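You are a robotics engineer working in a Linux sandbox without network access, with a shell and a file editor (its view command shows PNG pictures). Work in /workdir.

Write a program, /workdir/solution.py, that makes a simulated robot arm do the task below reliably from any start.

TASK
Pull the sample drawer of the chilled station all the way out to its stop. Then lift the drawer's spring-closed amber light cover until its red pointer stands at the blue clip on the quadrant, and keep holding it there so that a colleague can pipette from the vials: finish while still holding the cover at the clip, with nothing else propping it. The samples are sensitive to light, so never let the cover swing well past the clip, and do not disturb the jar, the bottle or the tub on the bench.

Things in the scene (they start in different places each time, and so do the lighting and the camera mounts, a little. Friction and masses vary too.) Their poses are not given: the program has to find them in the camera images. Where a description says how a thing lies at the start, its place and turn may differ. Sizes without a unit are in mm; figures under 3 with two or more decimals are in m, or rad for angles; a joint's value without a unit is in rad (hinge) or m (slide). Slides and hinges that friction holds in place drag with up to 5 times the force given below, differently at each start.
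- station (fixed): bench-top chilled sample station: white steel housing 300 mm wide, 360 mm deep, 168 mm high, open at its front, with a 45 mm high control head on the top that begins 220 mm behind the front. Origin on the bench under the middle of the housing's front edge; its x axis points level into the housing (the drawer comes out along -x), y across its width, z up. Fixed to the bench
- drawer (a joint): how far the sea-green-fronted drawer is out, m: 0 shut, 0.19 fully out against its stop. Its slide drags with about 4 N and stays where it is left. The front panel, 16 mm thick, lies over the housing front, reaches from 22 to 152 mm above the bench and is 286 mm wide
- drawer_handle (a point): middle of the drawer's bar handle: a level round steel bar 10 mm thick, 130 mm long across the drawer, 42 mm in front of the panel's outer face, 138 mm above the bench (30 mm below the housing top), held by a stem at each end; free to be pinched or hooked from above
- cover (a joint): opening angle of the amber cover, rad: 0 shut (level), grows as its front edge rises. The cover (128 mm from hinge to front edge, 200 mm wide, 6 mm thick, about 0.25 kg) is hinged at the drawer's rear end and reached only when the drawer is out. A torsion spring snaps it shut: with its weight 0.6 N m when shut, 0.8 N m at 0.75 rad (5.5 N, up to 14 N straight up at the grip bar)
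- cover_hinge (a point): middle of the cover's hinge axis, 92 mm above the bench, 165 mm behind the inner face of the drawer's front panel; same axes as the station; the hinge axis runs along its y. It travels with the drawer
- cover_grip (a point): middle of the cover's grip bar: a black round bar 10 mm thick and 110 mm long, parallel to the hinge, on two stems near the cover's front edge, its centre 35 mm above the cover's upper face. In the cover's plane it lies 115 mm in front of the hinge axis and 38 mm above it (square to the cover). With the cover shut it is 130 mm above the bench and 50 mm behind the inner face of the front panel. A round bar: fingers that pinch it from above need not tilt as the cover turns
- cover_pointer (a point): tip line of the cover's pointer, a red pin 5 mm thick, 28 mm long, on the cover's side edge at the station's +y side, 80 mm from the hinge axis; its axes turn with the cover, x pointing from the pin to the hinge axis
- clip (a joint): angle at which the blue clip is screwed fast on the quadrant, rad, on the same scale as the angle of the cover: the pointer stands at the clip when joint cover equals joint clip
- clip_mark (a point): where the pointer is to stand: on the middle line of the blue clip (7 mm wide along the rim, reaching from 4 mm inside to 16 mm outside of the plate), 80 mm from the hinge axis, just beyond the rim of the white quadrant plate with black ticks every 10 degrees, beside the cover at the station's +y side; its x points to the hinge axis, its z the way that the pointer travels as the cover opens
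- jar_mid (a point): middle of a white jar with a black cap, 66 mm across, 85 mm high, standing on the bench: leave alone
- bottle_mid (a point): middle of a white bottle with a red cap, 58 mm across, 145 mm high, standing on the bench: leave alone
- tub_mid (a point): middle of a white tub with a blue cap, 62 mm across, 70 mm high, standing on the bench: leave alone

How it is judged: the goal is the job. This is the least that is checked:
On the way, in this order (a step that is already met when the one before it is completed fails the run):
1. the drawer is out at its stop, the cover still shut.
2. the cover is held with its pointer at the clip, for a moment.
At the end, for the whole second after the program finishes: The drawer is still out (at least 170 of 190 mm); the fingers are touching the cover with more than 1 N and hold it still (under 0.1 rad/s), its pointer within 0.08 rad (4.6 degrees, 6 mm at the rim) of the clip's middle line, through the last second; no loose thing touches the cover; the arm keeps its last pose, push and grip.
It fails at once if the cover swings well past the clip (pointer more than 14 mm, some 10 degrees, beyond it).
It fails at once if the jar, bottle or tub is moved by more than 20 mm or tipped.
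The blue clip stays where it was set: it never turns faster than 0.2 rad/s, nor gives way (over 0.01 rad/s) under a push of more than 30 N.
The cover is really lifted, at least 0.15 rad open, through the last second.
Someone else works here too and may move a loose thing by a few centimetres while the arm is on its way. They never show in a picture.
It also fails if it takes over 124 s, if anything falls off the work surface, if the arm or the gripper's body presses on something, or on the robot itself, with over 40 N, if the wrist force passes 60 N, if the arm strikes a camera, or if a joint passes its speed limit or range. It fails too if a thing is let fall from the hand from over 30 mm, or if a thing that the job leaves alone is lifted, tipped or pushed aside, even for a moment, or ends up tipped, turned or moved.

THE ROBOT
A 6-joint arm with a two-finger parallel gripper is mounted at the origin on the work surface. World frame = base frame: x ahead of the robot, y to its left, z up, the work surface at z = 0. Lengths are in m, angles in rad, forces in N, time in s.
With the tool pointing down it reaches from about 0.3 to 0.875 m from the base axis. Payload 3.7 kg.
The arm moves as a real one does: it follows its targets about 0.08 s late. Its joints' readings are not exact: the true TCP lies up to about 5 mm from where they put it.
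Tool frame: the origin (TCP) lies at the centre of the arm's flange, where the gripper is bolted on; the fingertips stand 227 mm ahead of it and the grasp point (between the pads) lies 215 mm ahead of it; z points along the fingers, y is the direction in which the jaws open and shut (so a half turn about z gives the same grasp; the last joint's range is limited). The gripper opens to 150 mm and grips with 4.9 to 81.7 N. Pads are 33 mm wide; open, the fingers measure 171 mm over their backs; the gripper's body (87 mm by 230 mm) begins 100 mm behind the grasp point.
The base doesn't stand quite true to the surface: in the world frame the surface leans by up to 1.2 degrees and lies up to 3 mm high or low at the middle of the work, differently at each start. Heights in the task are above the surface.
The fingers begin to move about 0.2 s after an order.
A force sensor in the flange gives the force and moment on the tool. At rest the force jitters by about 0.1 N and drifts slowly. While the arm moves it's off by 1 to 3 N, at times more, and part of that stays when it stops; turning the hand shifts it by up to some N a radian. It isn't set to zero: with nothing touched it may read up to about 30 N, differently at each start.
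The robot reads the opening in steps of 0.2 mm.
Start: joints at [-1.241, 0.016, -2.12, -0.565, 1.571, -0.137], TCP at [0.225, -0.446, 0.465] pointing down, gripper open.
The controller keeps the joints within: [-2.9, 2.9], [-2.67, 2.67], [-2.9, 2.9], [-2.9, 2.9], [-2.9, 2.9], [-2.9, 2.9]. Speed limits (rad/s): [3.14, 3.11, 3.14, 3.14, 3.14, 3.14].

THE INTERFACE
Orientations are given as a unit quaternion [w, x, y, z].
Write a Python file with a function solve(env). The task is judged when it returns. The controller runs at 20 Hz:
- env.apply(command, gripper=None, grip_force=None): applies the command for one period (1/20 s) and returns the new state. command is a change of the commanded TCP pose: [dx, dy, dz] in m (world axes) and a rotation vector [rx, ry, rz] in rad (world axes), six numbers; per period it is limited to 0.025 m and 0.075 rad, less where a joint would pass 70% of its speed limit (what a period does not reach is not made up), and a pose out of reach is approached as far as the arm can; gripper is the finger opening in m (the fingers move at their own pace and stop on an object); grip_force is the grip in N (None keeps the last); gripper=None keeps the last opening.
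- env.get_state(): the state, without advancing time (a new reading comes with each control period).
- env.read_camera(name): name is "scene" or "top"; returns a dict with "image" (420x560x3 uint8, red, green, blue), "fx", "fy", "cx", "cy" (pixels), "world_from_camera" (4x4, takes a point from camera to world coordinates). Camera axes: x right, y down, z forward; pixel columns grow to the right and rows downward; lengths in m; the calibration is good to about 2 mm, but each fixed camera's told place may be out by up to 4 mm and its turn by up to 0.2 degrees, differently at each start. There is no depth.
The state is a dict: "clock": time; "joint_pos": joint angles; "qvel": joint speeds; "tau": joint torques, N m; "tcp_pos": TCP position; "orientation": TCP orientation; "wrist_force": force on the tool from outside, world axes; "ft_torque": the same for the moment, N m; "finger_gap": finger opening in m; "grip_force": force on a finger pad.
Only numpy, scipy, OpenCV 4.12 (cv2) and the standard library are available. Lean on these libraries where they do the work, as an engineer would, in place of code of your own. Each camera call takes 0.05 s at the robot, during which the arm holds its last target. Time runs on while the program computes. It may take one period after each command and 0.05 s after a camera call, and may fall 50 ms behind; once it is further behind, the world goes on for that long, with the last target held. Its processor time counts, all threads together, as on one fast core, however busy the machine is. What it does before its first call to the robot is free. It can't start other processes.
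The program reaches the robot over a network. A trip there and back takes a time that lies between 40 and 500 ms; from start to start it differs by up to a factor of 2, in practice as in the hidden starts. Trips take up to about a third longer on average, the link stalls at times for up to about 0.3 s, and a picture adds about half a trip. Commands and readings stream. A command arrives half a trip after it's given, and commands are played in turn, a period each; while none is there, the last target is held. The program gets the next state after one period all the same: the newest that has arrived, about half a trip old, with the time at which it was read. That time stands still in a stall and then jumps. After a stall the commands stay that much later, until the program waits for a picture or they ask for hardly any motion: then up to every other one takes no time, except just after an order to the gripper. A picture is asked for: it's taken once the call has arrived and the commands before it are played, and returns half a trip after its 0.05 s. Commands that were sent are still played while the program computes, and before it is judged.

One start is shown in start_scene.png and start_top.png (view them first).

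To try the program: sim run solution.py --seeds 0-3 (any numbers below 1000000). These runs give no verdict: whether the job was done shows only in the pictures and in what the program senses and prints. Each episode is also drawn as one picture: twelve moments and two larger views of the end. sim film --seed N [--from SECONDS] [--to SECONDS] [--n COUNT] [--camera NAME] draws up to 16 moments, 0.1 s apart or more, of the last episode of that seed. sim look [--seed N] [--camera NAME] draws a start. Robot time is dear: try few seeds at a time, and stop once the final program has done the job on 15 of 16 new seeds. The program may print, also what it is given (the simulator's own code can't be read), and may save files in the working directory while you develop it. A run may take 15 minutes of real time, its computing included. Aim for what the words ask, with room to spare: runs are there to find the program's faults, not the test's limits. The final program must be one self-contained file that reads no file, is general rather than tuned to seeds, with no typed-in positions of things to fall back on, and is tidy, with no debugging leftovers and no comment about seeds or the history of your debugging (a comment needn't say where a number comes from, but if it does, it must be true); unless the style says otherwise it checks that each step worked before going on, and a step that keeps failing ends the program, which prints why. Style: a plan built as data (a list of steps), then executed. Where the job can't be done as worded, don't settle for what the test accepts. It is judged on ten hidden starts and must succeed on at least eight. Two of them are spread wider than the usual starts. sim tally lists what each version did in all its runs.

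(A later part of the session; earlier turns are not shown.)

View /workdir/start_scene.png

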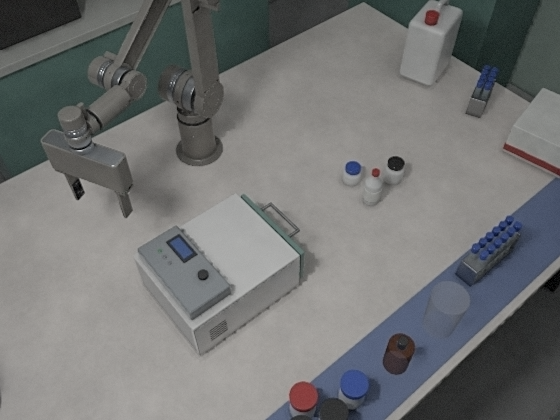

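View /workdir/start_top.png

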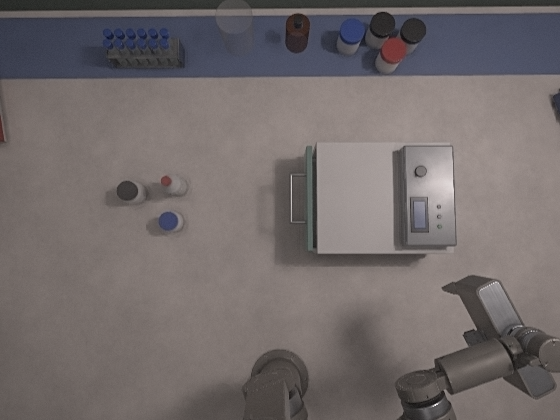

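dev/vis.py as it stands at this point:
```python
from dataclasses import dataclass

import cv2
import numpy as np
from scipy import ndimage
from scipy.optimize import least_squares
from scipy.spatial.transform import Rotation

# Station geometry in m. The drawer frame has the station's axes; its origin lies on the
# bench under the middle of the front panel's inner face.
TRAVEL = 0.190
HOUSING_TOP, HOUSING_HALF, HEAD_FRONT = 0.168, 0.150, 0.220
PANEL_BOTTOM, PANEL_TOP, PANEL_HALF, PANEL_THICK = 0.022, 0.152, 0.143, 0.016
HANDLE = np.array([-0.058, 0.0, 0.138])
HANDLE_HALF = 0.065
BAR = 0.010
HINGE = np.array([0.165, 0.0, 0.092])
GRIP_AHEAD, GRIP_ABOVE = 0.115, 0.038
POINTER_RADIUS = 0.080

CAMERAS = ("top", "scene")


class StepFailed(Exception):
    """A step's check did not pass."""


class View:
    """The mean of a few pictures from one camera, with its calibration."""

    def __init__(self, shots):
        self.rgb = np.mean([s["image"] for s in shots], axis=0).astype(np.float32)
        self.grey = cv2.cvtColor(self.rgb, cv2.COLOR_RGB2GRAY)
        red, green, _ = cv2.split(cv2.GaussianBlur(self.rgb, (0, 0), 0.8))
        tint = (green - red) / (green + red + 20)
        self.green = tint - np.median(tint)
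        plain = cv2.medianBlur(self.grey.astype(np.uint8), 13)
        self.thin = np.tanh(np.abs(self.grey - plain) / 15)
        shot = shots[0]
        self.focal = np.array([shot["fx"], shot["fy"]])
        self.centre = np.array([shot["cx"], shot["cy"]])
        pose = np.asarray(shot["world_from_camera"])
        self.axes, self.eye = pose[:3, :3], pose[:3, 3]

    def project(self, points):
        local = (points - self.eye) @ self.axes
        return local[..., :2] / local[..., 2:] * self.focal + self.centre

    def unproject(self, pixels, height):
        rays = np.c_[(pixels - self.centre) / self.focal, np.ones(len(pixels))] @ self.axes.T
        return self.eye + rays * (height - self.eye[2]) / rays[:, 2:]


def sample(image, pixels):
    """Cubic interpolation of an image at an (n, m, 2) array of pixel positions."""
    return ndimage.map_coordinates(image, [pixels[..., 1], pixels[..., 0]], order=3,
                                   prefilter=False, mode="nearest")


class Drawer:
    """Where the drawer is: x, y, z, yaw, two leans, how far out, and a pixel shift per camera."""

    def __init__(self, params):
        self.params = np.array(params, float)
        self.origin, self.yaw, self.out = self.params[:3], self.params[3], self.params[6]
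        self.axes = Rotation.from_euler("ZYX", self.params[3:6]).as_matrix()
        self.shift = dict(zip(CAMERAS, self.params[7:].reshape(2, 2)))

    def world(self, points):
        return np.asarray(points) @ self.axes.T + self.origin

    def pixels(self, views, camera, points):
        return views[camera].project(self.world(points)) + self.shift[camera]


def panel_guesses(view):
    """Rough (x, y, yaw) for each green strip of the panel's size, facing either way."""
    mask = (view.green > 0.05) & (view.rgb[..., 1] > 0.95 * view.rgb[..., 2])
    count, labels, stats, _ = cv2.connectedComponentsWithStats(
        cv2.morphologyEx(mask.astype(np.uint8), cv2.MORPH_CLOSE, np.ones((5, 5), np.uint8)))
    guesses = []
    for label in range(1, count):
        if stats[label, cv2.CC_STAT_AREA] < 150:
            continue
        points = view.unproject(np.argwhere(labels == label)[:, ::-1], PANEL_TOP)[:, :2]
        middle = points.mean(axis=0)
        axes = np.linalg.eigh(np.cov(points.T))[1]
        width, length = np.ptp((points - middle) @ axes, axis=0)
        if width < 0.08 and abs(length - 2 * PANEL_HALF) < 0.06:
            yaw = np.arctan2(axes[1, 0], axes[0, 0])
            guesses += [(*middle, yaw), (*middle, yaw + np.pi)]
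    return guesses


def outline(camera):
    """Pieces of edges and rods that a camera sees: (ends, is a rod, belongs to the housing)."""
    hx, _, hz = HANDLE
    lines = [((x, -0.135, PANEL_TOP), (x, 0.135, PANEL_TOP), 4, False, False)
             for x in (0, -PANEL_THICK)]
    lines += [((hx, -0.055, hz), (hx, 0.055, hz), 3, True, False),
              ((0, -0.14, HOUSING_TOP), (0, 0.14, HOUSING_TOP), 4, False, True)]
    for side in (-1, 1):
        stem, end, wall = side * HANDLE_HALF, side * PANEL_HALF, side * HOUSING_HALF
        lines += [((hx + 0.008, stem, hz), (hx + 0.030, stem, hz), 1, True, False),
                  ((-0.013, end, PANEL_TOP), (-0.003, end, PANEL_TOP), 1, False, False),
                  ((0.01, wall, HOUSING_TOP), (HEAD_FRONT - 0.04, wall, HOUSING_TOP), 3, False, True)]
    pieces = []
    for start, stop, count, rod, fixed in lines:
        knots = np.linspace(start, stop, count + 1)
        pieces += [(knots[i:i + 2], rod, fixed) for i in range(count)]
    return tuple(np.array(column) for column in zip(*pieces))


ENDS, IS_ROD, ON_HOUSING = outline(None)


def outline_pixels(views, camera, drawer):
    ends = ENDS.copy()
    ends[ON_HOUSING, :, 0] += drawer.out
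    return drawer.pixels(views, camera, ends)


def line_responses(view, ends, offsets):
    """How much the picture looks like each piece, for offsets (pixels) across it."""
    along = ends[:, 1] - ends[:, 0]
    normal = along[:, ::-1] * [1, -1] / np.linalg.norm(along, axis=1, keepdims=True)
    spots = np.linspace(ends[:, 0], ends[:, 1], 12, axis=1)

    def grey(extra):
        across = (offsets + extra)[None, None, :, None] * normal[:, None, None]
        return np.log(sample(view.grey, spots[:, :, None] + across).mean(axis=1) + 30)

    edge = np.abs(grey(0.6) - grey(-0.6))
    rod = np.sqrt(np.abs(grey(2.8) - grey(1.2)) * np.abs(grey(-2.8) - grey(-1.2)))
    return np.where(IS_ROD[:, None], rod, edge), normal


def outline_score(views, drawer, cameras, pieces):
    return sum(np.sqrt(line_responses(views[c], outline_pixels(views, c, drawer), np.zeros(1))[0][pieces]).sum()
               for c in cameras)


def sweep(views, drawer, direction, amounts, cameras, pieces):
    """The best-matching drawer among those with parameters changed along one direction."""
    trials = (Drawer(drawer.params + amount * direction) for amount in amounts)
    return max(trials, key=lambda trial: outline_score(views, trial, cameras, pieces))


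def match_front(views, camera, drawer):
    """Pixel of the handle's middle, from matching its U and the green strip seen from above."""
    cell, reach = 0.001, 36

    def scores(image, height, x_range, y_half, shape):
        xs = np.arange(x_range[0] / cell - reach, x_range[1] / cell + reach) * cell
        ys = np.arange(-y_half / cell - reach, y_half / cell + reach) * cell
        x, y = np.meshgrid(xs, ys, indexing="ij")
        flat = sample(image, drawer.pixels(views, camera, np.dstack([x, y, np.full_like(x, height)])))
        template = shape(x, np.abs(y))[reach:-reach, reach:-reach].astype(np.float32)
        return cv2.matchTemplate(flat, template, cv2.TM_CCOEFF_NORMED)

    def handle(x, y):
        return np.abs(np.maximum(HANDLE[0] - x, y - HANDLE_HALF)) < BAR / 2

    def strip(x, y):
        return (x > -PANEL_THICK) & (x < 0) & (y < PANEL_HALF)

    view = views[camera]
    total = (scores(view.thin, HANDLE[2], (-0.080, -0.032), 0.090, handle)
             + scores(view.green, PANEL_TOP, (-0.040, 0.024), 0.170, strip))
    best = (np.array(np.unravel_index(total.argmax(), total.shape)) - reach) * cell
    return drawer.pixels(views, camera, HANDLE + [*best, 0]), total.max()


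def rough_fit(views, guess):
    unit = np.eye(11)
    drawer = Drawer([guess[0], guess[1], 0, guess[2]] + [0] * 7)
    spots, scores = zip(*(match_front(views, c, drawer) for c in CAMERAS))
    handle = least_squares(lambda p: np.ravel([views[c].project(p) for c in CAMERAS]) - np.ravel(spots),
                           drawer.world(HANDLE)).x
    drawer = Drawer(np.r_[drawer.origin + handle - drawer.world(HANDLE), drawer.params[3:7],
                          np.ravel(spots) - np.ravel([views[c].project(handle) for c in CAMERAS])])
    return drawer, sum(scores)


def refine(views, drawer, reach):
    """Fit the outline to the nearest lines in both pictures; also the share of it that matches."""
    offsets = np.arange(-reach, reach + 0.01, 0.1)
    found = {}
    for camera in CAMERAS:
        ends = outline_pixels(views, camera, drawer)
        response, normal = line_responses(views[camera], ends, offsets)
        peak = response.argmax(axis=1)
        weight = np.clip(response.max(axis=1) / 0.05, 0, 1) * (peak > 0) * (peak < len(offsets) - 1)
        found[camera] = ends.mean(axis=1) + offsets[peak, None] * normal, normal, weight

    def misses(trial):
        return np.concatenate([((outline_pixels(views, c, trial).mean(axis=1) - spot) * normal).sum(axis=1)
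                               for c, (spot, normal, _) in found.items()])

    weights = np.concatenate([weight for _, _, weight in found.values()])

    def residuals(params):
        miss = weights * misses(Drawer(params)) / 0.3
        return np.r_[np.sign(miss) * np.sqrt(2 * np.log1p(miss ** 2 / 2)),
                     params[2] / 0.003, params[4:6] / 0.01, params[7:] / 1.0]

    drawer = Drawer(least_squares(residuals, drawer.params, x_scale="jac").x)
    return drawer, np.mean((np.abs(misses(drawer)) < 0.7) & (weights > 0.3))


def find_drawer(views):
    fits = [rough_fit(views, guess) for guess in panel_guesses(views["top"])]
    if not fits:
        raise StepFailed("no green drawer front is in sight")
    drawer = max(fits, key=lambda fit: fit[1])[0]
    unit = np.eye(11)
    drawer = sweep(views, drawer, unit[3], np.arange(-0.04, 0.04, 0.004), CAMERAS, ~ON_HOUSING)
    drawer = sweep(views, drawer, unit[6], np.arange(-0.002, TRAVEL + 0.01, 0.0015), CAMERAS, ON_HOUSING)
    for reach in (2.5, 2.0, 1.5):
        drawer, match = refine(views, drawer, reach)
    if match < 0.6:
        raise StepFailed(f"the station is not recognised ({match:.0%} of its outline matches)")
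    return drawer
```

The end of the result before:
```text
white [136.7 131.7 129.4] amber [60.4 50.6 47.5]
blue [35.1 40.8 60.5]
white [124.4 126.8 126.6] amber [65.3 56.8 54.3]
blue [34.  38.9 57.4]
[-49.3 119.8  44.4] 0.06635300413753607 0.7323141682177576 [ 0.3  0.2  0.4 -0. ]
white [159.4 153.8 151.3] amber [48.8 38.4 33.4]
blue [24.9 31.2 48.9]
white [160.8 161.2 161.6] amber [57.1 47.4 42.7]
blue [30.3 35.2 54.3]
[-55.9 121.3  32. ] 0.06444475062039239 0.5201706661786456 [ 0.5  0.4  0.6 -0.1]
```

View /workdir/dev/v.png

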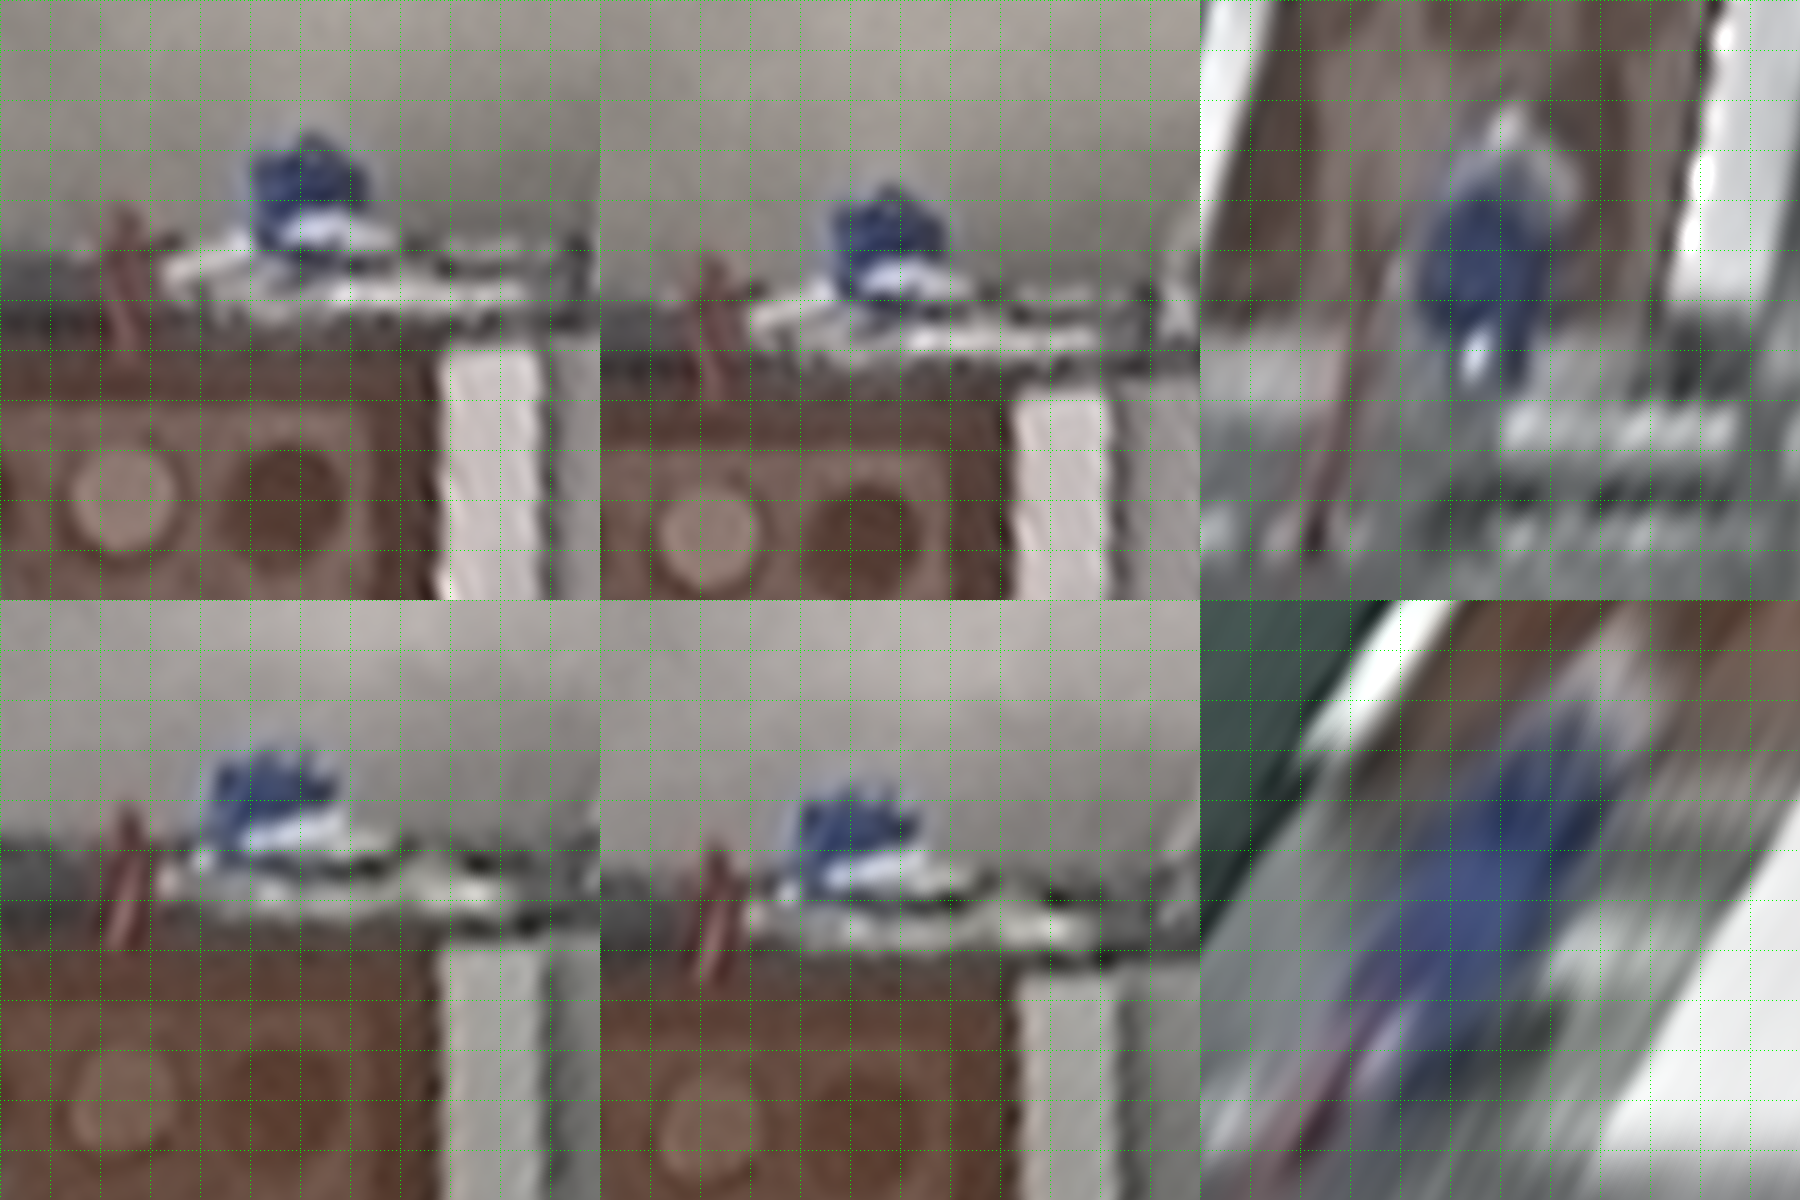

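```bash
cd /workdir; cat > solution.py <<'E'
"""Pull out the station's drawer, then lift its light cover to the blue clip and hold it.

The drawer is found by fitting its outline to both cameras' pictures, and its stop is found
by feel. The clip's angle is read from the pictures; the cover's angle follows from where the
fingers have taken its grip bar. PLAN, at the end, lists the steps.
"""
import cv2
import numpy as np
from scipy import ndimage
from scipy.optimize import least_squares
from scipy.spatial.transform import Rotation

# Geometry in m, in the drawer frame: the station's axes, with the origin on the bench under
# the middle of the front panel's inner face.
TRAVEL = 0.190
HOUSING_TOP, HOUSING_HALF, HEAD_FRONT = 0.168, 0.150, 0.220
PANEL_TOP, PANEL_HALF, PANEL_THICK = 0.152, 0.143, 0.016
HANDLE, HANDLE_HALF = np.array([-0.058, 0.0, 0.138]), 0.065
BAR = 0.010                                 # thickness of the handle and of the grip bar
HINGE = np.array([0.165, 0.0, 0.092])
# Points that turn about the hinge, relative to it and at angle 0.
GRIP = np.array([-0.115, -0.015, 0.038])    # off centre, so that the hand leaves the clip in view
CLIP_MIDDLE = np.array([-0.065, 0.121, 0.0])

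CAMERAS = ("top", "scene")
PERIOD = 0.05
GRASP_AHEAD = np.array([0.0, 0.0, 0.215])
GRASP_DEPTH = 0.006                         # how far the grasp point goes below a bar's middle
TRANSIT_HEIGHT = 0.30                       # of the grasp point: above all that is on the bench
OPEN_GAP, HOOK_GAP = 0.036, 0.014
HOOK_FORCE, PINCH_FORCE = 50.0, 25.0
FORCE_LIMIT = 45.0


class StepFailed(Exception):
    """A step's check did not pass."""


def swung(point, angle):
    """Drawer-frame position of a point that has turned about the cover's hinge."""
    return HINGE + Rotation.from_rotvec([0, angle, 0]).apply(point)


# ---------------------------------------------------------------- seeing the drawer

class View:
    """The mean of a few pictures from one camera, with its calibration."""

    def __init__(self, shots):
        self.rgb = np.mean([shot["image"] for shot in shots], axis=0).astype(np.float32)
        self.grey = cv2.cvtColor(self.rgb, cv2.COLOR_RGB2GRAY)
        red, green, _ = cv2.split(cv2.GaussianBlur(self.rgb, (0, 0), 0.8))
        tint = (green - red) / (green + red + 20)
        self.green = tint - np.median(tint)
        plain = cv2.medianBlur(self.grey.astype(np.uint8), 13)
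        self.thin = np.tanh(np.abs(self.grey - plain) / 15)
        shot = shots[0]
        self.focal = np.array([shot["fx"], shot["fy"]])
        self.centre = np.array([shot["cx"], shot["cy"]])
        pose = np.asarray(shot["world_from_camera"])
        self.axes, self.eye = pose[:3, :3], pose[:3, 3]

    def project(self, points):
        local = (points - self.eye) @ self.axes
        return local[..., :2] / local[..., 2:] * self.focal + self.centre

    def rays(self, pixels):
        return np.c_[(pixels - self.centre) / self.focal, np.ones(len(pixels))] @ self.axes.T

    def blobs(self, mask, height, least):
        """World points of each patch of the mask with enough pixels, taken to lie at a height."""
        count, labels, stats, _ = cv2.connectedComponentsWithStats(mask.astype(np.uint8))
        for label in range(1, count):
            if stats[label, cv2.CC_STAT_AREA] >= least:
                rays = self.rays(np.argwhere(labels == label)[:, ::-1])
                yield self.eye + rays * (height - self.eye[2]) / rays[:, 2:]


class Drawer:
    """A fit: x, y, z, yaw, two leans, how far out, and each camera's error as a pixel shift."""

    def __init__(self, params):
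        self.params = np.array(params, float)
        self.origin, self.out = self.params[:3], self.params[6]
        self.axes = Rotation.from_euler("ZYX", self.params[3:6]).as_matrix()
        self.shift = dict(zip(CAMERAS, self.params[7:].reshape(2, 2)))

    def world(self, points):
        return np.asarray(points) @ self.axes.T + self.origin

    def local(self, points):
        return (points - self.origin) @ self.axes

    def pixels(self, views, camera, points):
        return views[camera].project(self.world(points)) + self.shift[camera]


def sample(image, pixels):
    """Smooth interpolation of an image at an array of (column, row) positions."""
    return ndimage.map_coordinates(image, [pixels[..., 1], pixels[..., 0]], order=3,
                                   prefilter=False, mode="nearest")


def outline():
    """Short pieces of the station's lines: their ends, which are rods, which are the housing's."""
    hx, _, hz = HANDLE
    lines = [((x, -0.135, PANEL_TOP), (x, 0.135, PANEL_TOP), 4, False, False)
             for x in (0, -PANEL_THICK)]
    lines += [((hx, -0.055, hz), (hx, 0.055, hz), 3, True, False),
              ((0, -0.14, HOUSING_TOP), (0, 0.14, HOUSING_TOP), 4, False, True)]
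    for side in (-1, 1):
        stem, end, wall = side * HANDLE_HALF, side * PANEL_HALF, side * HOUSING_HALF
        lines += [((hx + 0.008, stem, hz), (hx + 0.030, stem, hz), 1, True, False),
                  ((-0.013, end, PANEL_TOP), (-0.003, end, PANEL_TOP), 1, False, False),
                  ((0.01, wall, HOUSING_TOP), (HEAD_FRONT - 0.04, wall, HOUSING_TOP), 3, False, True)]
    pieces = []
    for start, stop, count, rod, housing in lines:
        knots = np.linspace(start, stop, count + 1)
        pieces += [(knots[i:i + 2], rod, housing) for i in range(count)]
    return (np.array(column) for column in zip(*pieces))


ENDS, IS_ROD, ON_HOUSING = outline()


def outline_pixels(views, camera, drawer):
    ends = ENDS.copy()
    ends[ON_HOUSING, :, 0] += drawer.out
    return drawer.pixels(views, camera, ends)


def line_responses(view, ends, offsets):
    """How much the picture looks like each piece at pixel offsets across it, and its normal."""
    along = ends[:, 1] - ends[:, 0]
    normal = along[:, ::-1] * [1, -1] / np.linalg.norm(along, axis=1, keepdims=True)
    spots = np.linspace(ends[:, 0], ends[:, 1], 12, axis=1)

    def grey(extra):
        across = (offsets + extra)[None, None, :, None] * normal[:, None, None]
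        return np.log(sample(view.grey, spots[:, :, None] + across).mean(axis=1) + 30)

    edge = np.abs(grey(0.6) - grey(-0.6))
    rod = np.sqrt(np.abs(grey(2.8) - grey(1.2)) * np.abs(grey(-2.8) - grey(-1.2)))
    return np.where(IS_ROD[:, None], rod, edge), normal


def panel_guesses(view):
    """A rough drawer for each green strip of the panel's size, facing either way."""
    mask = (view.green > 0.05) & (view.rgb[..., 1] > 0.95 * view.rgb[..., 2])
    for points in view.blobs(ndimage.binary_closing(mask, np.ones((5, 5))), PANEL_TOP, 150):
        flat = points[:, :2]
        axes = np.linalg.eigh(np.cov(flat.T))[1]
        width, length = np.ptp(flat @ axes, axis=0)
        if width < 0.08 and abs(length - 2 * PANEL_HALF) < 0.06:
            for yaw in np.arctan2(axes[1, 0], axes[0, 0]) + np.array([0, np.pi]):
                yield Drawer([*flat.mean(axis=0), 0, yaw] + [0] * 7)


def match_front(views, camera, drawer):
    """Pixel of the handle's middle and a score, from matching its U and the panel's green top."""
    cell, reach = 0.001, 40

    def scores(image, height, x_range, y_half, shape):
        x, y = cell * np.mgrid[round(x_range[0] / cell) - reach:round(x_range[1] / cell) + reach,
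                               -round(y_half / cell) - reach:round(y_half / cell) + reach]
        pixels = drawer.pixels(views, camera, np.dstack([x, y, np.full_like(x, height)]))
        template = shape(x, np.abs(y))[reach:-reach, reach:-reach].astype(np.float32)
        return cv2.matchTemplate(sample(image, pixels), template, cv2.TM_CCOEFF_NORMED)

    def handle(x, y):
        return np.abs(np.maximum(HANDLE[0] - x, y - HANDLE_HALF)) < BAR / 2

    def strip(x, y):
        return (x > -PANEL_THICK) & (x < 0) & (y < PANEL_HALF)

    total = (scores(views[camera].thin, HANDLE[2], (-0.080, -0.032), 0.090, handle)
             + scores(views[camera].green, PANEL_TOP, (-0.040, 0.024), 0.170, strip))
    best = (np.array(np.unravel_index(total.argmax(), total.shape)) - reach) * cell
    return drawer.pixels(views, camera, HANDLE + [*best, 0]), total.max()


def rough_fit(views, guess):
    """The guess moved to where both cameras see the handle, and a score."""
    spots, scores = zip(*(match_front(views, camera, guess) for camera in CAMERAS))
    handle = guess.world(HANDLE)
    fit = least_squares(lambda p: np.ravel(spots) - np.ravel([views[c].project(p) for c in CAMERAS]),
                        handle)
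    return Drawer(np.r_[guess.origin + fit.x - handle, guess.params[3:7], fit.fun]), sum(scores)


def sweep(views, drawer, index, changes, pieces):
    """The drawer with the change to one parameter that best matches some outline pieces."""
    def score(trial):
        responses = (line_responses(views[c], outline_pixels(views, c, trial), np.zeros(1))[0]
                     for c in CAMERAS)
        return sum(np.sqrt(response[pieces]).sum() for response in responses)

    unit = np.eye(len(drawer.params))[index]
    return max((Drawer(drawer.params + change * unit) for change in changes), key=score)


def refine(views, drawer, reach):
    """Fit the outline to the lines within reach (pixels); also gives the share that matches."""
    offsets = np.arange(-reach, reach + 0.01, 0.1)
    spots, normals, weights = [], [], []
    for camera in CAMERAS:
        ends = outline_pixels(views, camera, drawer)
        response, normal = line_responses(views[camera], ends, offsets)
        offset = offsets[response.argmax(axis=1)]
        spots.append(ends.mean(axis=1) + offset[:, None] * normal)
        normals.append(normal)
        weights.append(np.clip(response.max(axis=1) / 0.05, 0, 1) * (np.abs(offset) < reach - 0.05))
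    weights = np.ravel(weights)

    def misses(trial):
        middles = np.array([outline_pixels(views, c, trial).mean(axis=1) for c in CAMERAS])
        return ((middles - spots) * normals).sum(axis=2).ravel()

    def residuals(params):
        miss = weights * misses(Drawer(params)) / 0.3
        robust = np.sign(miss) * np.sqrt(2 * np.log1p(miss ** 2 / 2))
        return np.r_[robust, params[2] / 0.004, params[4:6] / 0.01, params[7:]]

    drawer = Drawer(least_squares(residuals, drawer.params, x_scale="jac").x)
    return drawer, np.mean((np.abs(misses(drawer)) < 0.7) & (weights > 0.3))


def find_drawer(views):
    fits = [rough_fit(views, guess) for guess in panel_guesses(views["top"])]
    if not fits:
        raise StepFailed("no green drawer front is in sight")
    drawer = max(fits, key=lambda fit: fit[1])[0]
    drawer = sweep(views, drawer, 3, np.arange(-0.04, 0.04, 0.004), ~ON_HOUSING)
    drawer = sweep(views, drawer, 6, np.arange(-0.002, TRAVEL + 0.01, 0.0015), ON_HOUSING)
    for reach in (2.5, 2.0, 1.5):
        drawer, match = refine(views, drawer, reach)
    if match < 0.6:
        raise StepFailed(f"the station is not recognised ({match:.0%} of its outline matches)")
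    return drawer


# ---------------------------------------------------------------- seeing the clip

def find_clip(views, drawer):
    spots = []
    for camera in CAMERAS:
        rgb = views[camera].rgb
        col, row = drawer.pixels(views, camera, [0.3, 0, HOUSING_TOP]).astype(int)
        white = rgb[row - 8:row + 8, col - 8:col + 8].mean(axis=(0, 1))
        col, row = drawer.pixels(views, camera, swung(CLIP_MIDDLE, 0.6)).astype(int) - 18
        red, green, blue = cv2.split(rgb[row:row + 36, col:col + 36] / white)
        tint = blue - green + 0.35 * (red - green)
        spots.append(np.array(ndimage.center_of_mass((tint - 0.4 * tint.max()).clip(0)))[::-1] + [col, row])
    return least_squares(lambda a: np.ravel([drawer.pixels(views, c, swung(CLIP_MIDDLE, a[0])) for c in CAMERAS])
                         - np.ravel(spots), [0.6]).x[0]


# ---------------------------------------------------------------- moving

def eased(seconds):
    """Shares of the way, one per period, that start and end gently."""
    return (1 - np.cos(np.linspace(0, np.pi, int(seconds / PERIOD) + 2)[1:])) / 2


class Arm:
    """Streams commands and keeps track of the commanded grasp point and turn of the hand."""

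    def __init__(self, env):
        self.env = env
        self.state = env.get_state()
        self.turn = Rotation.from_quat(self.state["orientation"], scalar_first=True)
        self.target = self.position
        self.bias = np.array(self.state["wrist_force"])

    @property
    def position(self):
        turn = Rotation.from_quat(self.state["orientation"], scalar_first=True)
        return self.state["tcp_pos"] + turn.apply(GRASP_AHEAD)

    @property
    def force(self):
        return self.state["wrist_force"] - self.bias

    def send(self, target, turn=None, **gripper):
        turn = self.turn if turn is None else turn
        step = target - turn.apply(GRASP_AHEAD) - self.target + self.turn.apply(GRASP_AHEAD)
        self.state = self.env.apply(np.r_[step, (turn * self.turn.inv()).as_rotvec()], **gripper)
        self.target, self.turn = np.array(target), turn

    def settle(self, seconds=1.0):
        """Hold the target for longer than the link's delay, and on until the readings are steady."""
        seen = []
        for tick in range(round(3 * seconds / PERIOD)):
            self.send(self.target)
            seen = seen[-5:] + [np.r_[self.state["clock"], self.position, self.state["finger_gap"]]]
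            elapsed, *moved = np.ptp(seen, axis=0)
            if tick * PERIOD >= seconds and elapsed > 0.15 and max(moved) < 0.0003:
                return

    def tare(self):
        readings = []
        for _ in range(5):
            self.send(self.target)
            readings.append(self.state["wrist_force"])
        self.bias = np.mean(readings, axis=0)

    def grip(self, gap, force):
        self.send(self.target, gripper=gap, grip_force=force)
        self.settle(1.4)
        return self.state["finger_gap"]

    def move(self, goal, turn=None, speed=0.2, guard=np.inf):
        """Go straight to the goal; gives up, with False, if the force passes the guard."""
        start, start_turn = self.target, self.turn
        swing = np.zeros(3) if turn is None else (turn * start_turn.inv()).as_rotvec()
        for share in eased(max(np.linalg.norm(goal - start) / speed, np.linalg.norm(swing) / 0.6, 0.4)):
            self.send(start + share * (goal - start), Rotation.from_rotvec(share * swing) * start_turn)
            if np.linalg.norm(self.force) > guard:
                return False
        return True

    def travel(self, goal, turn=None):
        """Rise to the transit height and cross to above the goal."""
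        self.move(np.r_[self.target[:2], TRANSIT_HEIGHT], speed=0.12)
        self.move(np.r_[goal[:2], TRANSIT_HEIGHT], turn)


# ---------------------------------------------------------------- the steps

class Job:
    """The steps, and what they learn for the steps after them."""

    def __init__(self, env):
        self.env, self.arm = env, Arm(env)
        self.drawer = None
        self.clip = None                # the clip's angle
        self.felt_handle = None         # the handle at the stop, by the arm's own readings
        self.offset = np.zeros(3)       # the arm's readings less the cameras', drawer frame
        self.pinched = None             # the grasp point on the shut cover, drawer frame
        self.aim = self.give = 0.0      # commanded cover angle; yield along the drawer

    def look(self, shots):
        return {c: View([self.env.read_camera(c) for _ in range(shots)]) for c in CAMERAS}

    def load(self):
        """The force on the hand in the drawer's axes."""
        if np.linalg.norm(self.arm.force) > FORCE_LIMIT:
            raise StepFailed(f"the force on the hand passed {FORCE_LIMIT:.0f} N")
        return self.arm.force @ self.drawer.axes

    def straddle(self, bar):
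        """Bring the open fingers down on both sides of a bar (drawer frame)."""
        arm, drawer = self.arm, self.drawer
        inward, across, up = drawer.axes.T
        turns = [Rotation.from_matrix(np.c_[way * across, way * inward, -up]) for way in (1, -1)]
        above = drawer.world(bar) + 0.035 * up
        arm.send(arm.target, gripper=OPEN_GAP, grip_force=PINCH_FORCE)
        arm.travel(above, min(turns, key=lambda turn: (turn * arm.turn.inv()).magnitude()))
        arm.move(above, speed=0.12)
        arm.settle()
        arm.tare()
        if arm.move(drawer.world(bar) - GRASP_DEPTH * up, speed=0.015, guard=8.0):
            arm.settle()
            if np.linalg.norm(arm.force) < 8.0:
                arm.tare()
                return
        arm.move(above)
        raise StepFailed("the fingers met something on the way down")

    def stand_aside(self):
        """Swing the arm round its base, past the drawer's front and out of the cameras' way."""
        if self.drawer is None:
            self.arm.travel(Rotation.from_rotvec([0, 0, -0.25]).apply(self.arm.target))
            return
        handle = self.drawer.world(HANDLE)
        away = -np.sign(np.cross(handle, self.drawer.axes[:, 0])[2])
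        self.arm.travel(Rotation.from_rotvec([0, 0, 0.6 * away]).apply(handle))

    def find_station(self):
        self.drawer = find_drawer(self.look(1))

    def hook_handle(self):
        self.straddle(HANDLE)
        gap = self.arm.grip(0.0, 10.0)
        if abs(gap - BAR) > 0.003:
            raise StepFailed(f"the handle is not between the fingers (gap {gap * 1000:.0f} mm)")
        self.arm.grip(HOOK_GAP, HOOK_FORCE)

    def pull_drawer(self):
        """Pull briskly to near the stop, then creep until the drawer stands and the pull grows."""
        arm, drawer = self.arm, self.drawer

        def pull(distance):
            sideways = np.clip(4e-5 * self.load()[1:], -0.001, 0.001) * PERIOD
            arm.send(arm.target + drawer.axes @ np.r_[-distance, sideways])

        def out():
            return drawer.out + HANDLE[0] - drawer.local(arm.position)[0] - (HOOK_GAP - BAR) / 2

        brisk = max(TRAVEL - drawer.out - 0.008, 0.0)
        for share in np.diff(eased(brisk / 0.03), prepend=0):
            pull(share * brisk)
        trace = []
        for _ in range(round(12 / PERIOD)):
            pull(0.003 * PERIOD)
            trace.append((out(), self.load()[0]))
            standing = [force for place, force in trace if place > out() - 0.0004]
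            if len(trace) > 30 and out() > TRAVEL - 0.012 and standing[-1] - min(standing) > 4.0:
                break
        else:
            raise StepFailed("the drawer's stop was not felt")
        self.felt_handle = arm.position + (HOOK_GAP - BAR) / 2 * drawer.axes[:, 0]
        arm.move(arm.position)

    def let_go(self):
        self.arm.grip(OPEN_GAP, PINCH_FORCE)
        self.stand_aside()

    def read_clip(self):
        views = self.look(3)
        self.drawer = find_drawer(views)
        if abs(self.drawer.out - TRAVEL) > 0.006:
            raise StepFailed(f"the drawer is seen {self.drawer.out * 1000:.0f} mm out")
        self.offset = (self.drawer.local(self.felt_handle) - HANDLE) * [1, 0, 0]
        self.clip = find_clip(views, self.drawer)

    def pinch_cover(self):
        self.straddle(swung(GRIP, 0.0) + self.offset)
        gap = self.arm.grip(0.0, PINCH_FORCE)
        if abs(gap - BAR) > 0.003:
            raise StepFailed(f"the grip bar is not between the fingers (gap {gap * 1000:.0f} mm)")
        self.pinched = self.drawer.local(self.arm.position)
        self.aim = 0.0

    def cover_angle(self):
        """From the hand's travel along the drawer, the one way in which the bar cannot slip."""
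        ahead = -GRIP[0] - (self.drawer.local(self.arm.position)[0] - self.pinched[0])
        cosine = np.clip(ahead / np.hypot(GRIP[0], GRIP[2]), -1, 1)
        return np.arccos(cosine) - np.arctan2(GRIP[2], -GRIP[0])

    def swing_cover(self, goal):
        """Follow the bar's arc, yielding so that the drawer is held lightly against its stop."""
        def hand(angle):
            return swung(GRIP, angle) + [0, 0, angle * BAR / 2]     # the bar rolls down the pads

        for angle in self.aim + (goal - self.aim) * eased(max(abs(goal - self.aim) / 0.1, 0.6)):
            give = 1.2e-4 * (self.load()[0] - 1.0) * PERIOD
            self.arm.send(self.arm.target + self.drawer.axes @ (hand(angle) - hand(self.aim) + [give, 0, 0]))
            self.aim = angle
        self.arm.settle()

    def lift_cover(self):
        self.swing_cover(self.clip - 0.08)
        for _ in range(5):
            if abs(self.arm.state["finger_gap"] - BAR) > 0.003:
                raise StepFailed("the grip bar slipped out of the fingers")
            short = self.clip - self.cover_angle()
            if abs(short) < 0.008:
                return
            self.swing_cover(self.aim + np.clip(short, -0.1, 0.1))
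        raise StepFailed("the cover does not follow the hand")

    def confirm(self):
        self.look(3)


PLAN = [Job.find_station, Job.hook_handle, Job.pull_drawer, Job.let_go, Job.read_clip,
        Job.pinch_cover, Job.lift_cover, Job.confirm]


def solve(env):
    job = Job(env)
    for step in PLAN:
        step(job)
E
cat > dev/rec.py <<'E'


_solve=solve
def solve(env):
    import pickle
    rec={'log':[],'looks':[],'marks':[]};J=[]
    np.set_printoptions(precision=4,suppress=True,linewidth=200)
    class P:
        def get_state(s):return env.get_state()
        def apply(s,*a,**k):
            st=env.apply(*a,**k);rec['log'].append((J[0].arm.target,J[0].arm.position,st,J[0].aim));return st
        def read_camera(s,c):
            r=env.read_camera(c);rec['looks'][-1].setdefault(c,[]).append(r);return r
    oi,ol,osw=Job.__init__,Job.look,Job.swing_cover
    def i(s,e):oi(s,e);J.append(s)
    def l(s,*a,**k):rec['looks'].append({});rec['marks'].append((len(rec['log']),None if s.pinched is None else s.cover_angle()));return ol(s,*a,**k)
    def sw(s,*a,**k):osw(s,*a,**k);print(' aim %.3f angle %.3f'%(s.aim,s.cover_angle()),(s.arm.force@s.drawer.axes).round(1))
    Job.__init__,Job.look,Job.swing_cover=i,l,sw
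    try:_solve(P())
    finally:
        j=J[0];rec.update(D=j.drawer.params,clip=j.clip,pinched=j.pinched)
        print('clip',j.clip,'offset',j.offset,j.drawer.params)
        n='r_%d'%(rec['looks'][0]['top'][0]['world_from_camera'][0,3]*1e6);print(n)
        pickle.dump(rec,open('/workdir/dev/%s.pkl'%n,'wb'))
E
cat solution.py dev/rec.py > dev/exp2.py; sim run dev/exp2.py --seeds 2-3
cat > dev/t5.py <<'E'
import sys,glob,pickle,time;sys.path.insert(0,'.')
from solution import *
np.set_printoptions(precision=1,suppress=True,linewidth=200)
r=pickle.load(open(sys.argv[1],'rb'));D=Drawer(r['D'])
for p,m,s,a in r['log'][::int(sys.argv[2])]:
    if D.local(p)[2]<.14 or a>0:print('%.2f'%s['clock'],D.local(p)*1e3,D.local(m)*1e3,(s['wrist_force']-f0)@D.axes,'%.1f %.1f %.2f'%(s['finger_gap']*1e3,s['grip_force'],a))
    else:f0=s['wrist_force']
E
cat > dev/t6.py <<'E'
import sys,glob,pickle,time;sys.path.insert(0,'.')
from solution import *
rows=[]
for f in sys.argv[1:]:
    r=pickle.load(open(f,'rb'));D=Drawer(r['D']);q=[]
    for c in CAMERAS:
      for L in (r['looks'][1],r['looks'][-1]):
        v={c:View(L[c]) for c in CAMERAS}
        o=(D.pixels(v,c,[.11,.10,.13])-30).astype(int);S=8
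        q.append(cv2.resize(v[c].rgb[o[1]:o[1]+60,o[0]:o[0]+60,::-1]*1.5,None,fx=S,fy=S,interpolation=cv2.INTER_CUBIC))
    rows.append(np.hstack(q))
cv2.imwrite('dev/v.png',np.vstack(rows).clip(0,255).astype(np.uint8))
E
python3 dev/t5.py $(ls dev/r_*|head -1) 8; python3 dev/t6.py dev/r_*.pkl
```

View /workdir/dev/v.png

```text
seed 2: ran (55.31 s, 0.43 s of it while the program computed)
  peaks (forces smoothed over 0.04 s; joint_speed as a share of its limit): {'wrist_N': 20.98, 'joint_speed': 0.22}
  printed:
     aim 0.585 angle 0.577 [  0.2  15.1 -12.2]
     aim 0.673 angle 0.664 [ -0.8  16.4 -13.4]
    clip 0.665072821995564 offset [ 0.003 -0.    -0.   ] [ 0.5693  0.0701 -0.0025 -1.8204  0.0109  0.0015  0.1908  0.6884 -0.5351 -0.0384 -1.0331]
    r_371062
seed 3: ran (58.08 s, 0.42 s of it while the program computed)
  peaks (forces smoothed over 0.04 s; joint_speed as a share of its limit): {'wrist_N': 22.11, 'joint_speed': 0.22}
  printed:
     aim 0.442 angle 0.431 [ 0.4 12.4 -9.6]
     aim 0.533 angle 0.521 [ -0.3  13.  -11.1]
    clip 0.5220856840171652 offset [-0.0022 -0.     -0.    ] [ 0.5377  0.1221 -0.0033 -1.5203  0.0069  0.0245  0.19    0.4832 -0.522   0.1375  0.4474]
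    r_363464
seed 2 drawn, picture: /workdir/pics/film_8_2.png
seed 3 drawn, picture: /workdir/pics/film_8_3.png
2 run
9.39 [131.9   0.2 136.3] [132.2   0.6 146.2] [ 0.4 -0.8 -0.5] 35.9 0.0 0.00
9.78 [131.9   0.2 133.7] [132.1   0.6 139.4] [ 0.2 -0.1  0.2] 35.9 0.0 0.00
10.16 [131.9   0.2 133.6] [132.1   0.6 135. ] [0.1 0.1 0.3] 35.9 0.0 0.00
10.57 [131.9   0.2 133.6] [132.1   0.6 134.3] [ 0.2 -0.3  0.1] 35.9 0.0 0.00
10.97 [131.9   0.2 133.6] [132.1   0.6 134.3] [ 0.5 -0.2  0.1] 35.9 0.0 0.00
11.38 [131.9   0.2 133.6] [132.1   0.6 134.3] [ 0.2 -0.3  0.1] 35.9 0.0 0.00
11.72 [131.9   0.2 133.6] [132.1   0.6 134.3] [ 0.1 -0.3  0. ] 35.9 0.0 0.00
12.19 [131.9   0.2 133.6] [129.2   0.8 134.1] [-8.7  1.6  1.8] 9.7 10.0 0.00
12.55 [131.9   0.2 133.6] [129.2   0.8 134.1] [-8.5  1.4  1.8] 9.7 10.0 0.00
12.96 [131.9   0.2 133.6] [129.2   0.8 134.1] [-8.7  1.5  1.8] 9.7 10.0 0.00
13.39 [131.9   0.2 133.6] [130.9   0.4 134.1] [-0.2 -0.1 -1. ] 13.8 0.0 0.00
13.78 [131.9   0.2 133.6] [131.1   0.4 134.1] [-0.1 -0.1 -0.7] 14.0 0.0 0.00
14.16 [131.9   0.2 133.6] [131.1   0.4 134.1] [-0.4 -0.1 -0.5] 14.0 0.0 0.00
14.59 [129.4   0.2 133.6] [131.1   0.4 134.1] [-0.6 -0.  -0.6] 14.0 0.0 0.00
14.99 [123.2   0.2 133.7] [131.    0.4 134.1] [-0.1 -0.3 -0.7] 14.0 0.0 0.00
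15.39 [113.4   0.2 133.8] [127.1   0.6 134. ] [12.1  6.3 -8.5] 14.2 5.9 0.00
15.77 [100.6   0.3 133.8] [120.9   0.6 134. ] [12.8  1.6 -2. ] 14.2 6.1 0.00
16.18 [ 85.2   0.3 134. ] [108.7   0.5 134. ] [13.5 -0.8 -0.5] 14.2 6.2 0.00
16.59 [ 67.9   0.2 134.2] [ 93.8   0.5 133.9] [12.5 -0.9 -1.8] 14.2 6.2 0.00
16.97 [ 49.4   0.3 134.3] [ 79.7   0.4 133.9] [12.3  5.4 -5.4] 14.2 6.2 0.00
17.38 [ 30.6   0.3 134.4] [ 60.8   0.1 134.2] [12.8  2.9 -8.6] 14.2 6.2 0.00
17.79 [ 12.3   0.4 134.5] [ 42.1  -0.  134.3] [12.4  2.5 -7.5] 14.2 6.2 0.00
18.19 [ -4.8   0.4 134.5] [ 23.1  -0.1 134.3] [14.4  1.6 -6.1] 14.2 6.2 0.00
18.59 [-20.    0.5 134.6] [  5.5  -0.1 134.2] [12.6 -0.1 -5.2] 14.2 6.2 0.00
18.98 [-32.5   0.4 134.7] [-10.5  -0.2 134.2] [12.7 -1.3 -4.8] 14.2 6.1 0.00
19.38 [-41.8   0.4 134.7] [-23.8  -0.2 134.1] [13.4 -1.2 -4.4] 14.2 6.1 0.00
19.79 [-47.6   0.4 134.7] [-34.1  -0.2 134.1] [13.1 -1.  -4.3] 14.2 6.1 0.00
20.17 [-49.5   0.4 134.7] [-41.2  -0.2 134.1] [12.5 -1.7 -4. ] 14.2 6.0 0.00
20.59 [-50.7   0.4 134.6] [-45.3  -0.2 134.1] [12.2 -2.  -3.9] 14.2 6.0 0.00
20.98 [-51.9   0.3 134.6] [-46.4  -0.2 134.1] [12.4 -2.3 -3.5] 14.2 6.0 0.00
21.37 [-53.1   0.3 134.5] [-47.7  -0.3 134.1] [12.4 -2.3 -2.9] 14.2 6.0 0.00
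21.73 [-54.3   0.3 134.5] [-48.7  -0.3 134.1] [12.7 -2.1 -2.3] 14.2 6.0 0.00
22.18 [-55.5   0.2 134.5] [-50.1  -0.3 134.1] [12.7 -2.2 -2.3] 14.2 6.0 0.00
22.59 [-56.7   0.2 134.4] [-51.3  -0.3 134.1] [12.5 -2.3 -1.9] 14.2 6.0 0.00
22.97 [-57.9   0.2 134.4] [-52.4  -0.3 134.1] [12.5 -1.8 -2. ] 14.2 6.0 0.00
23.37 [-59.1   0.1 134.4] [-53.5  -0.3 134.1] [12.5 -1.4 -2. ] 14.2 6.0 0.00
23.77 [-60.3   0.1 134.4] [-54.8  -0.3 134.1] [12.2 -1.9 -2.1] 14.2 6.0 0.00
24.17 [-61.5   0.1 134.4] [-56.   -0.3 134. ] [12.4 -2.2 -2.1] 14.2 6.0 0.00
24.52 [-62.7   0.1 134.3] [-57.1  -0.3 134. ] [12.2 -2.2 -1.7] 14.2 6.0 0.00
24.97 [-63.9   0.  134.3] [-58.4  -0.3 134. ] [12.1 -2.2 -2.2] 14.2 6.0 0.00
25.39 [-65.1  -0.  134.3] [-59.6  -0.3 134. ] [12.  -2.1 -2.1] 14.2 6.0 0.00
25.74 [-66.3  -0.  134.3] [-60.8  -0.3 134. ] [12.2 -2.2 -2. ] 14.2 6.0 0.00
26.19 [-67.5  -0.1 134.3] [-62.   -0.3 134. ] [12.8 -2.1 -2. ] 14.2 6.3 0.00
26.57 [-68.7  -0.1 134.3] [-62.2  -0.3 134. ] [16.3 -4.   0.4] 14.2 8.1 0.00
26.96 [-63.   -0.2 134. ] [-62.3  -0.3 134. ] [20.3 -6.   2.8] 14.2 10.0 0.00
27.37 [-62.2  -0.3 134. ] [-62.2  -0.2 133.9] [ 9.6 -5.1  5. ] 14.2 4.5 0.00
27.77 [-62.2  -0.3 134. ] [-62.3  -0.2 134. ] [ 0.5 -0.5 -0.7] 20.0 0.0 0.00
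28.19 [-62.2  -0.3 134. ] [-62.6   0.1 134.7] [ 0.9 -0.6 -0.3] 35.9 0.0 0.00
28.58 [-62.2  -0.3 134. ] [-62.4   0.2 134.7] [ 0.8 -0.4 -0.5] 35.9 0.0 0.00
40.99 [ 47.8 -15.  139.3] [ 48.  -14.6 152. ] [0.2 0.9 0. ] 35.9 0.0 0.00
41.38 [ 47.8 -15.  131.1] [ 48.1 -14.6 143.2] [-0.3  1.3 -0.6] 35.9 0.0 0.00
41.78 [ 47.8 -15.  125.6] [ 48.1 -14.6 134.3] [-0.2  0.5 -0.2] 35.9 0.0 0.00
42.17 [ 47.8 -15.  124. ] [ 48.2 -14.6 127.7] [ 0.3  0.6 -0.3] 35.9 0.0 0.00
42.62 [ 47.8 -15.  124. ] [ 48.  -14.6 124.7] [-0.7  0.9 -0.5] 35.9 0.0 0.00
43.00 [ 47.8 -15.  124. ] [ 48.  -14.6 124.6] [-0.7  0.8 -0.8] 35.9 0.0 0.00
43.40 [ 47.8 -15.  124. ] [ 48.  -14.6 124.6] [-0.5  0.8 -0.5] 35.9 0.0 0.00
43.82 [ 47.8 -15.  124. ] [ 48.  -14.6 124.6] [-0.7  1.  -0.8] 35.9 0.0 0.00
44.20 [ 47.8 -15.  124. ] [ 48.  -14.6 124.6] [-0.8  0.7 -0.8] 19.6 0.0 0.00
44.61 [ 47.8 -15.  124. ] [ 47.6 -14.6 124.6] [-1.4  1.6 -0.4] 9.6 25.0 0.00
44.97 [ 47.8 -15.  124. ] [ 47.6 -14.6 124.6] [-1.4  1.7 -0.7] 9.6 25.0 0.00
45.42 [ 48.1 -15.  125.3] [ 47.6 -14.6 124.6] [-1.4  1.8 -0.7] 9.6 25.0 0.01
45.82 [ 49.1 -15.  128.6] [ 47.6 -14.6 124.7] [-1.5  8.  -5.6] 9.6 25.0 0.04
46.20 [ 51.  -15.  133.5] [ 48.3 -14.7 126.9] [ 0.2  9.  -8.1] 9.6 25.0 0.08
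46.57 [ 53.6 -15.  139.7] [ 49.8 -14.7 131.1] [ 0.3  9.3 -8.7] 9.6 25.0 0.13
46.98 [ 57.  -15.  146.4] [ 52.1 -14.6 136.7] [-0.9  9.7 -8.1] 9.6 25.0 0.19
47.40 [ 60.8 -15.  153.2] [ 55.4 -14.6 143.8] [-0.9  9.5 -8.4] 9.6 25.0 0.26
47.76 [ 64.9 -15.  159.4] [ 58.5 -14.5 149.8] [-0.7 10.8 -8.2] 9.6 25.0 0.32
48.20 [ 68.7 -15.  164.6] [ 63.1 -14.5 157.2] [-1.  11.2 -9.3] 9.6 25.0 0.37
48.60 [ 71.8 -15.  168.5] [ 67.  -14.4 162.8] [-1.9 11.5 -8.7] 9.6 25.0 0.41
48.94 [ 73.8 -15.  170.9] [ 69.8 -14.4 166.5] [-1.5 12.1 -9.8] 9.6 25.0 0.43
49.42 [ 74.4 -15.  171.8] [ 72.7 -14.4 170.1] [-0.5 13.1 -9.9] 9.6 25.0 0.44
49.82 [ 74.4 -15.  171.8] [ 73.9 -14.4 171.5] [ -0.3  13.3 -10.2] 9.6 25.0 0.44
50.18 [ 74.4 -15.  171.8] [ 74.  -14.4 171.6] [ -0.4  13.6 -10.2] 9.6 25.0 0.44
50.62 [ 74.9 -15.  172.3] [ 74.  -14.4 171.6] [ -0.3  13.4 -10.1] 9.6 25.0 0.45
51.02 [ 79.2 -15.  176.9] [ 74.  -14.4 171.6] [ -0.7  13.8 -10.3] 9.6 25.0 0.50
51.38 [ 82.3 -15.  179.8] [ 77.3 -14.3 175.2] [ -0.9  13.7 -11.5] 9.6 25.0 0.53
51.82 [ 82.3 -15.  179.8] [ 81.2 -14.3 179.1] [ -0.8  14.4 -12. ] 9.6 25.0 0.53
52.19 [ 82.3 -15.  179.8] [ 81.8 -14.3 179.7] [ -1.1  14.  -11.8] 9.6 25.0 0.53
```

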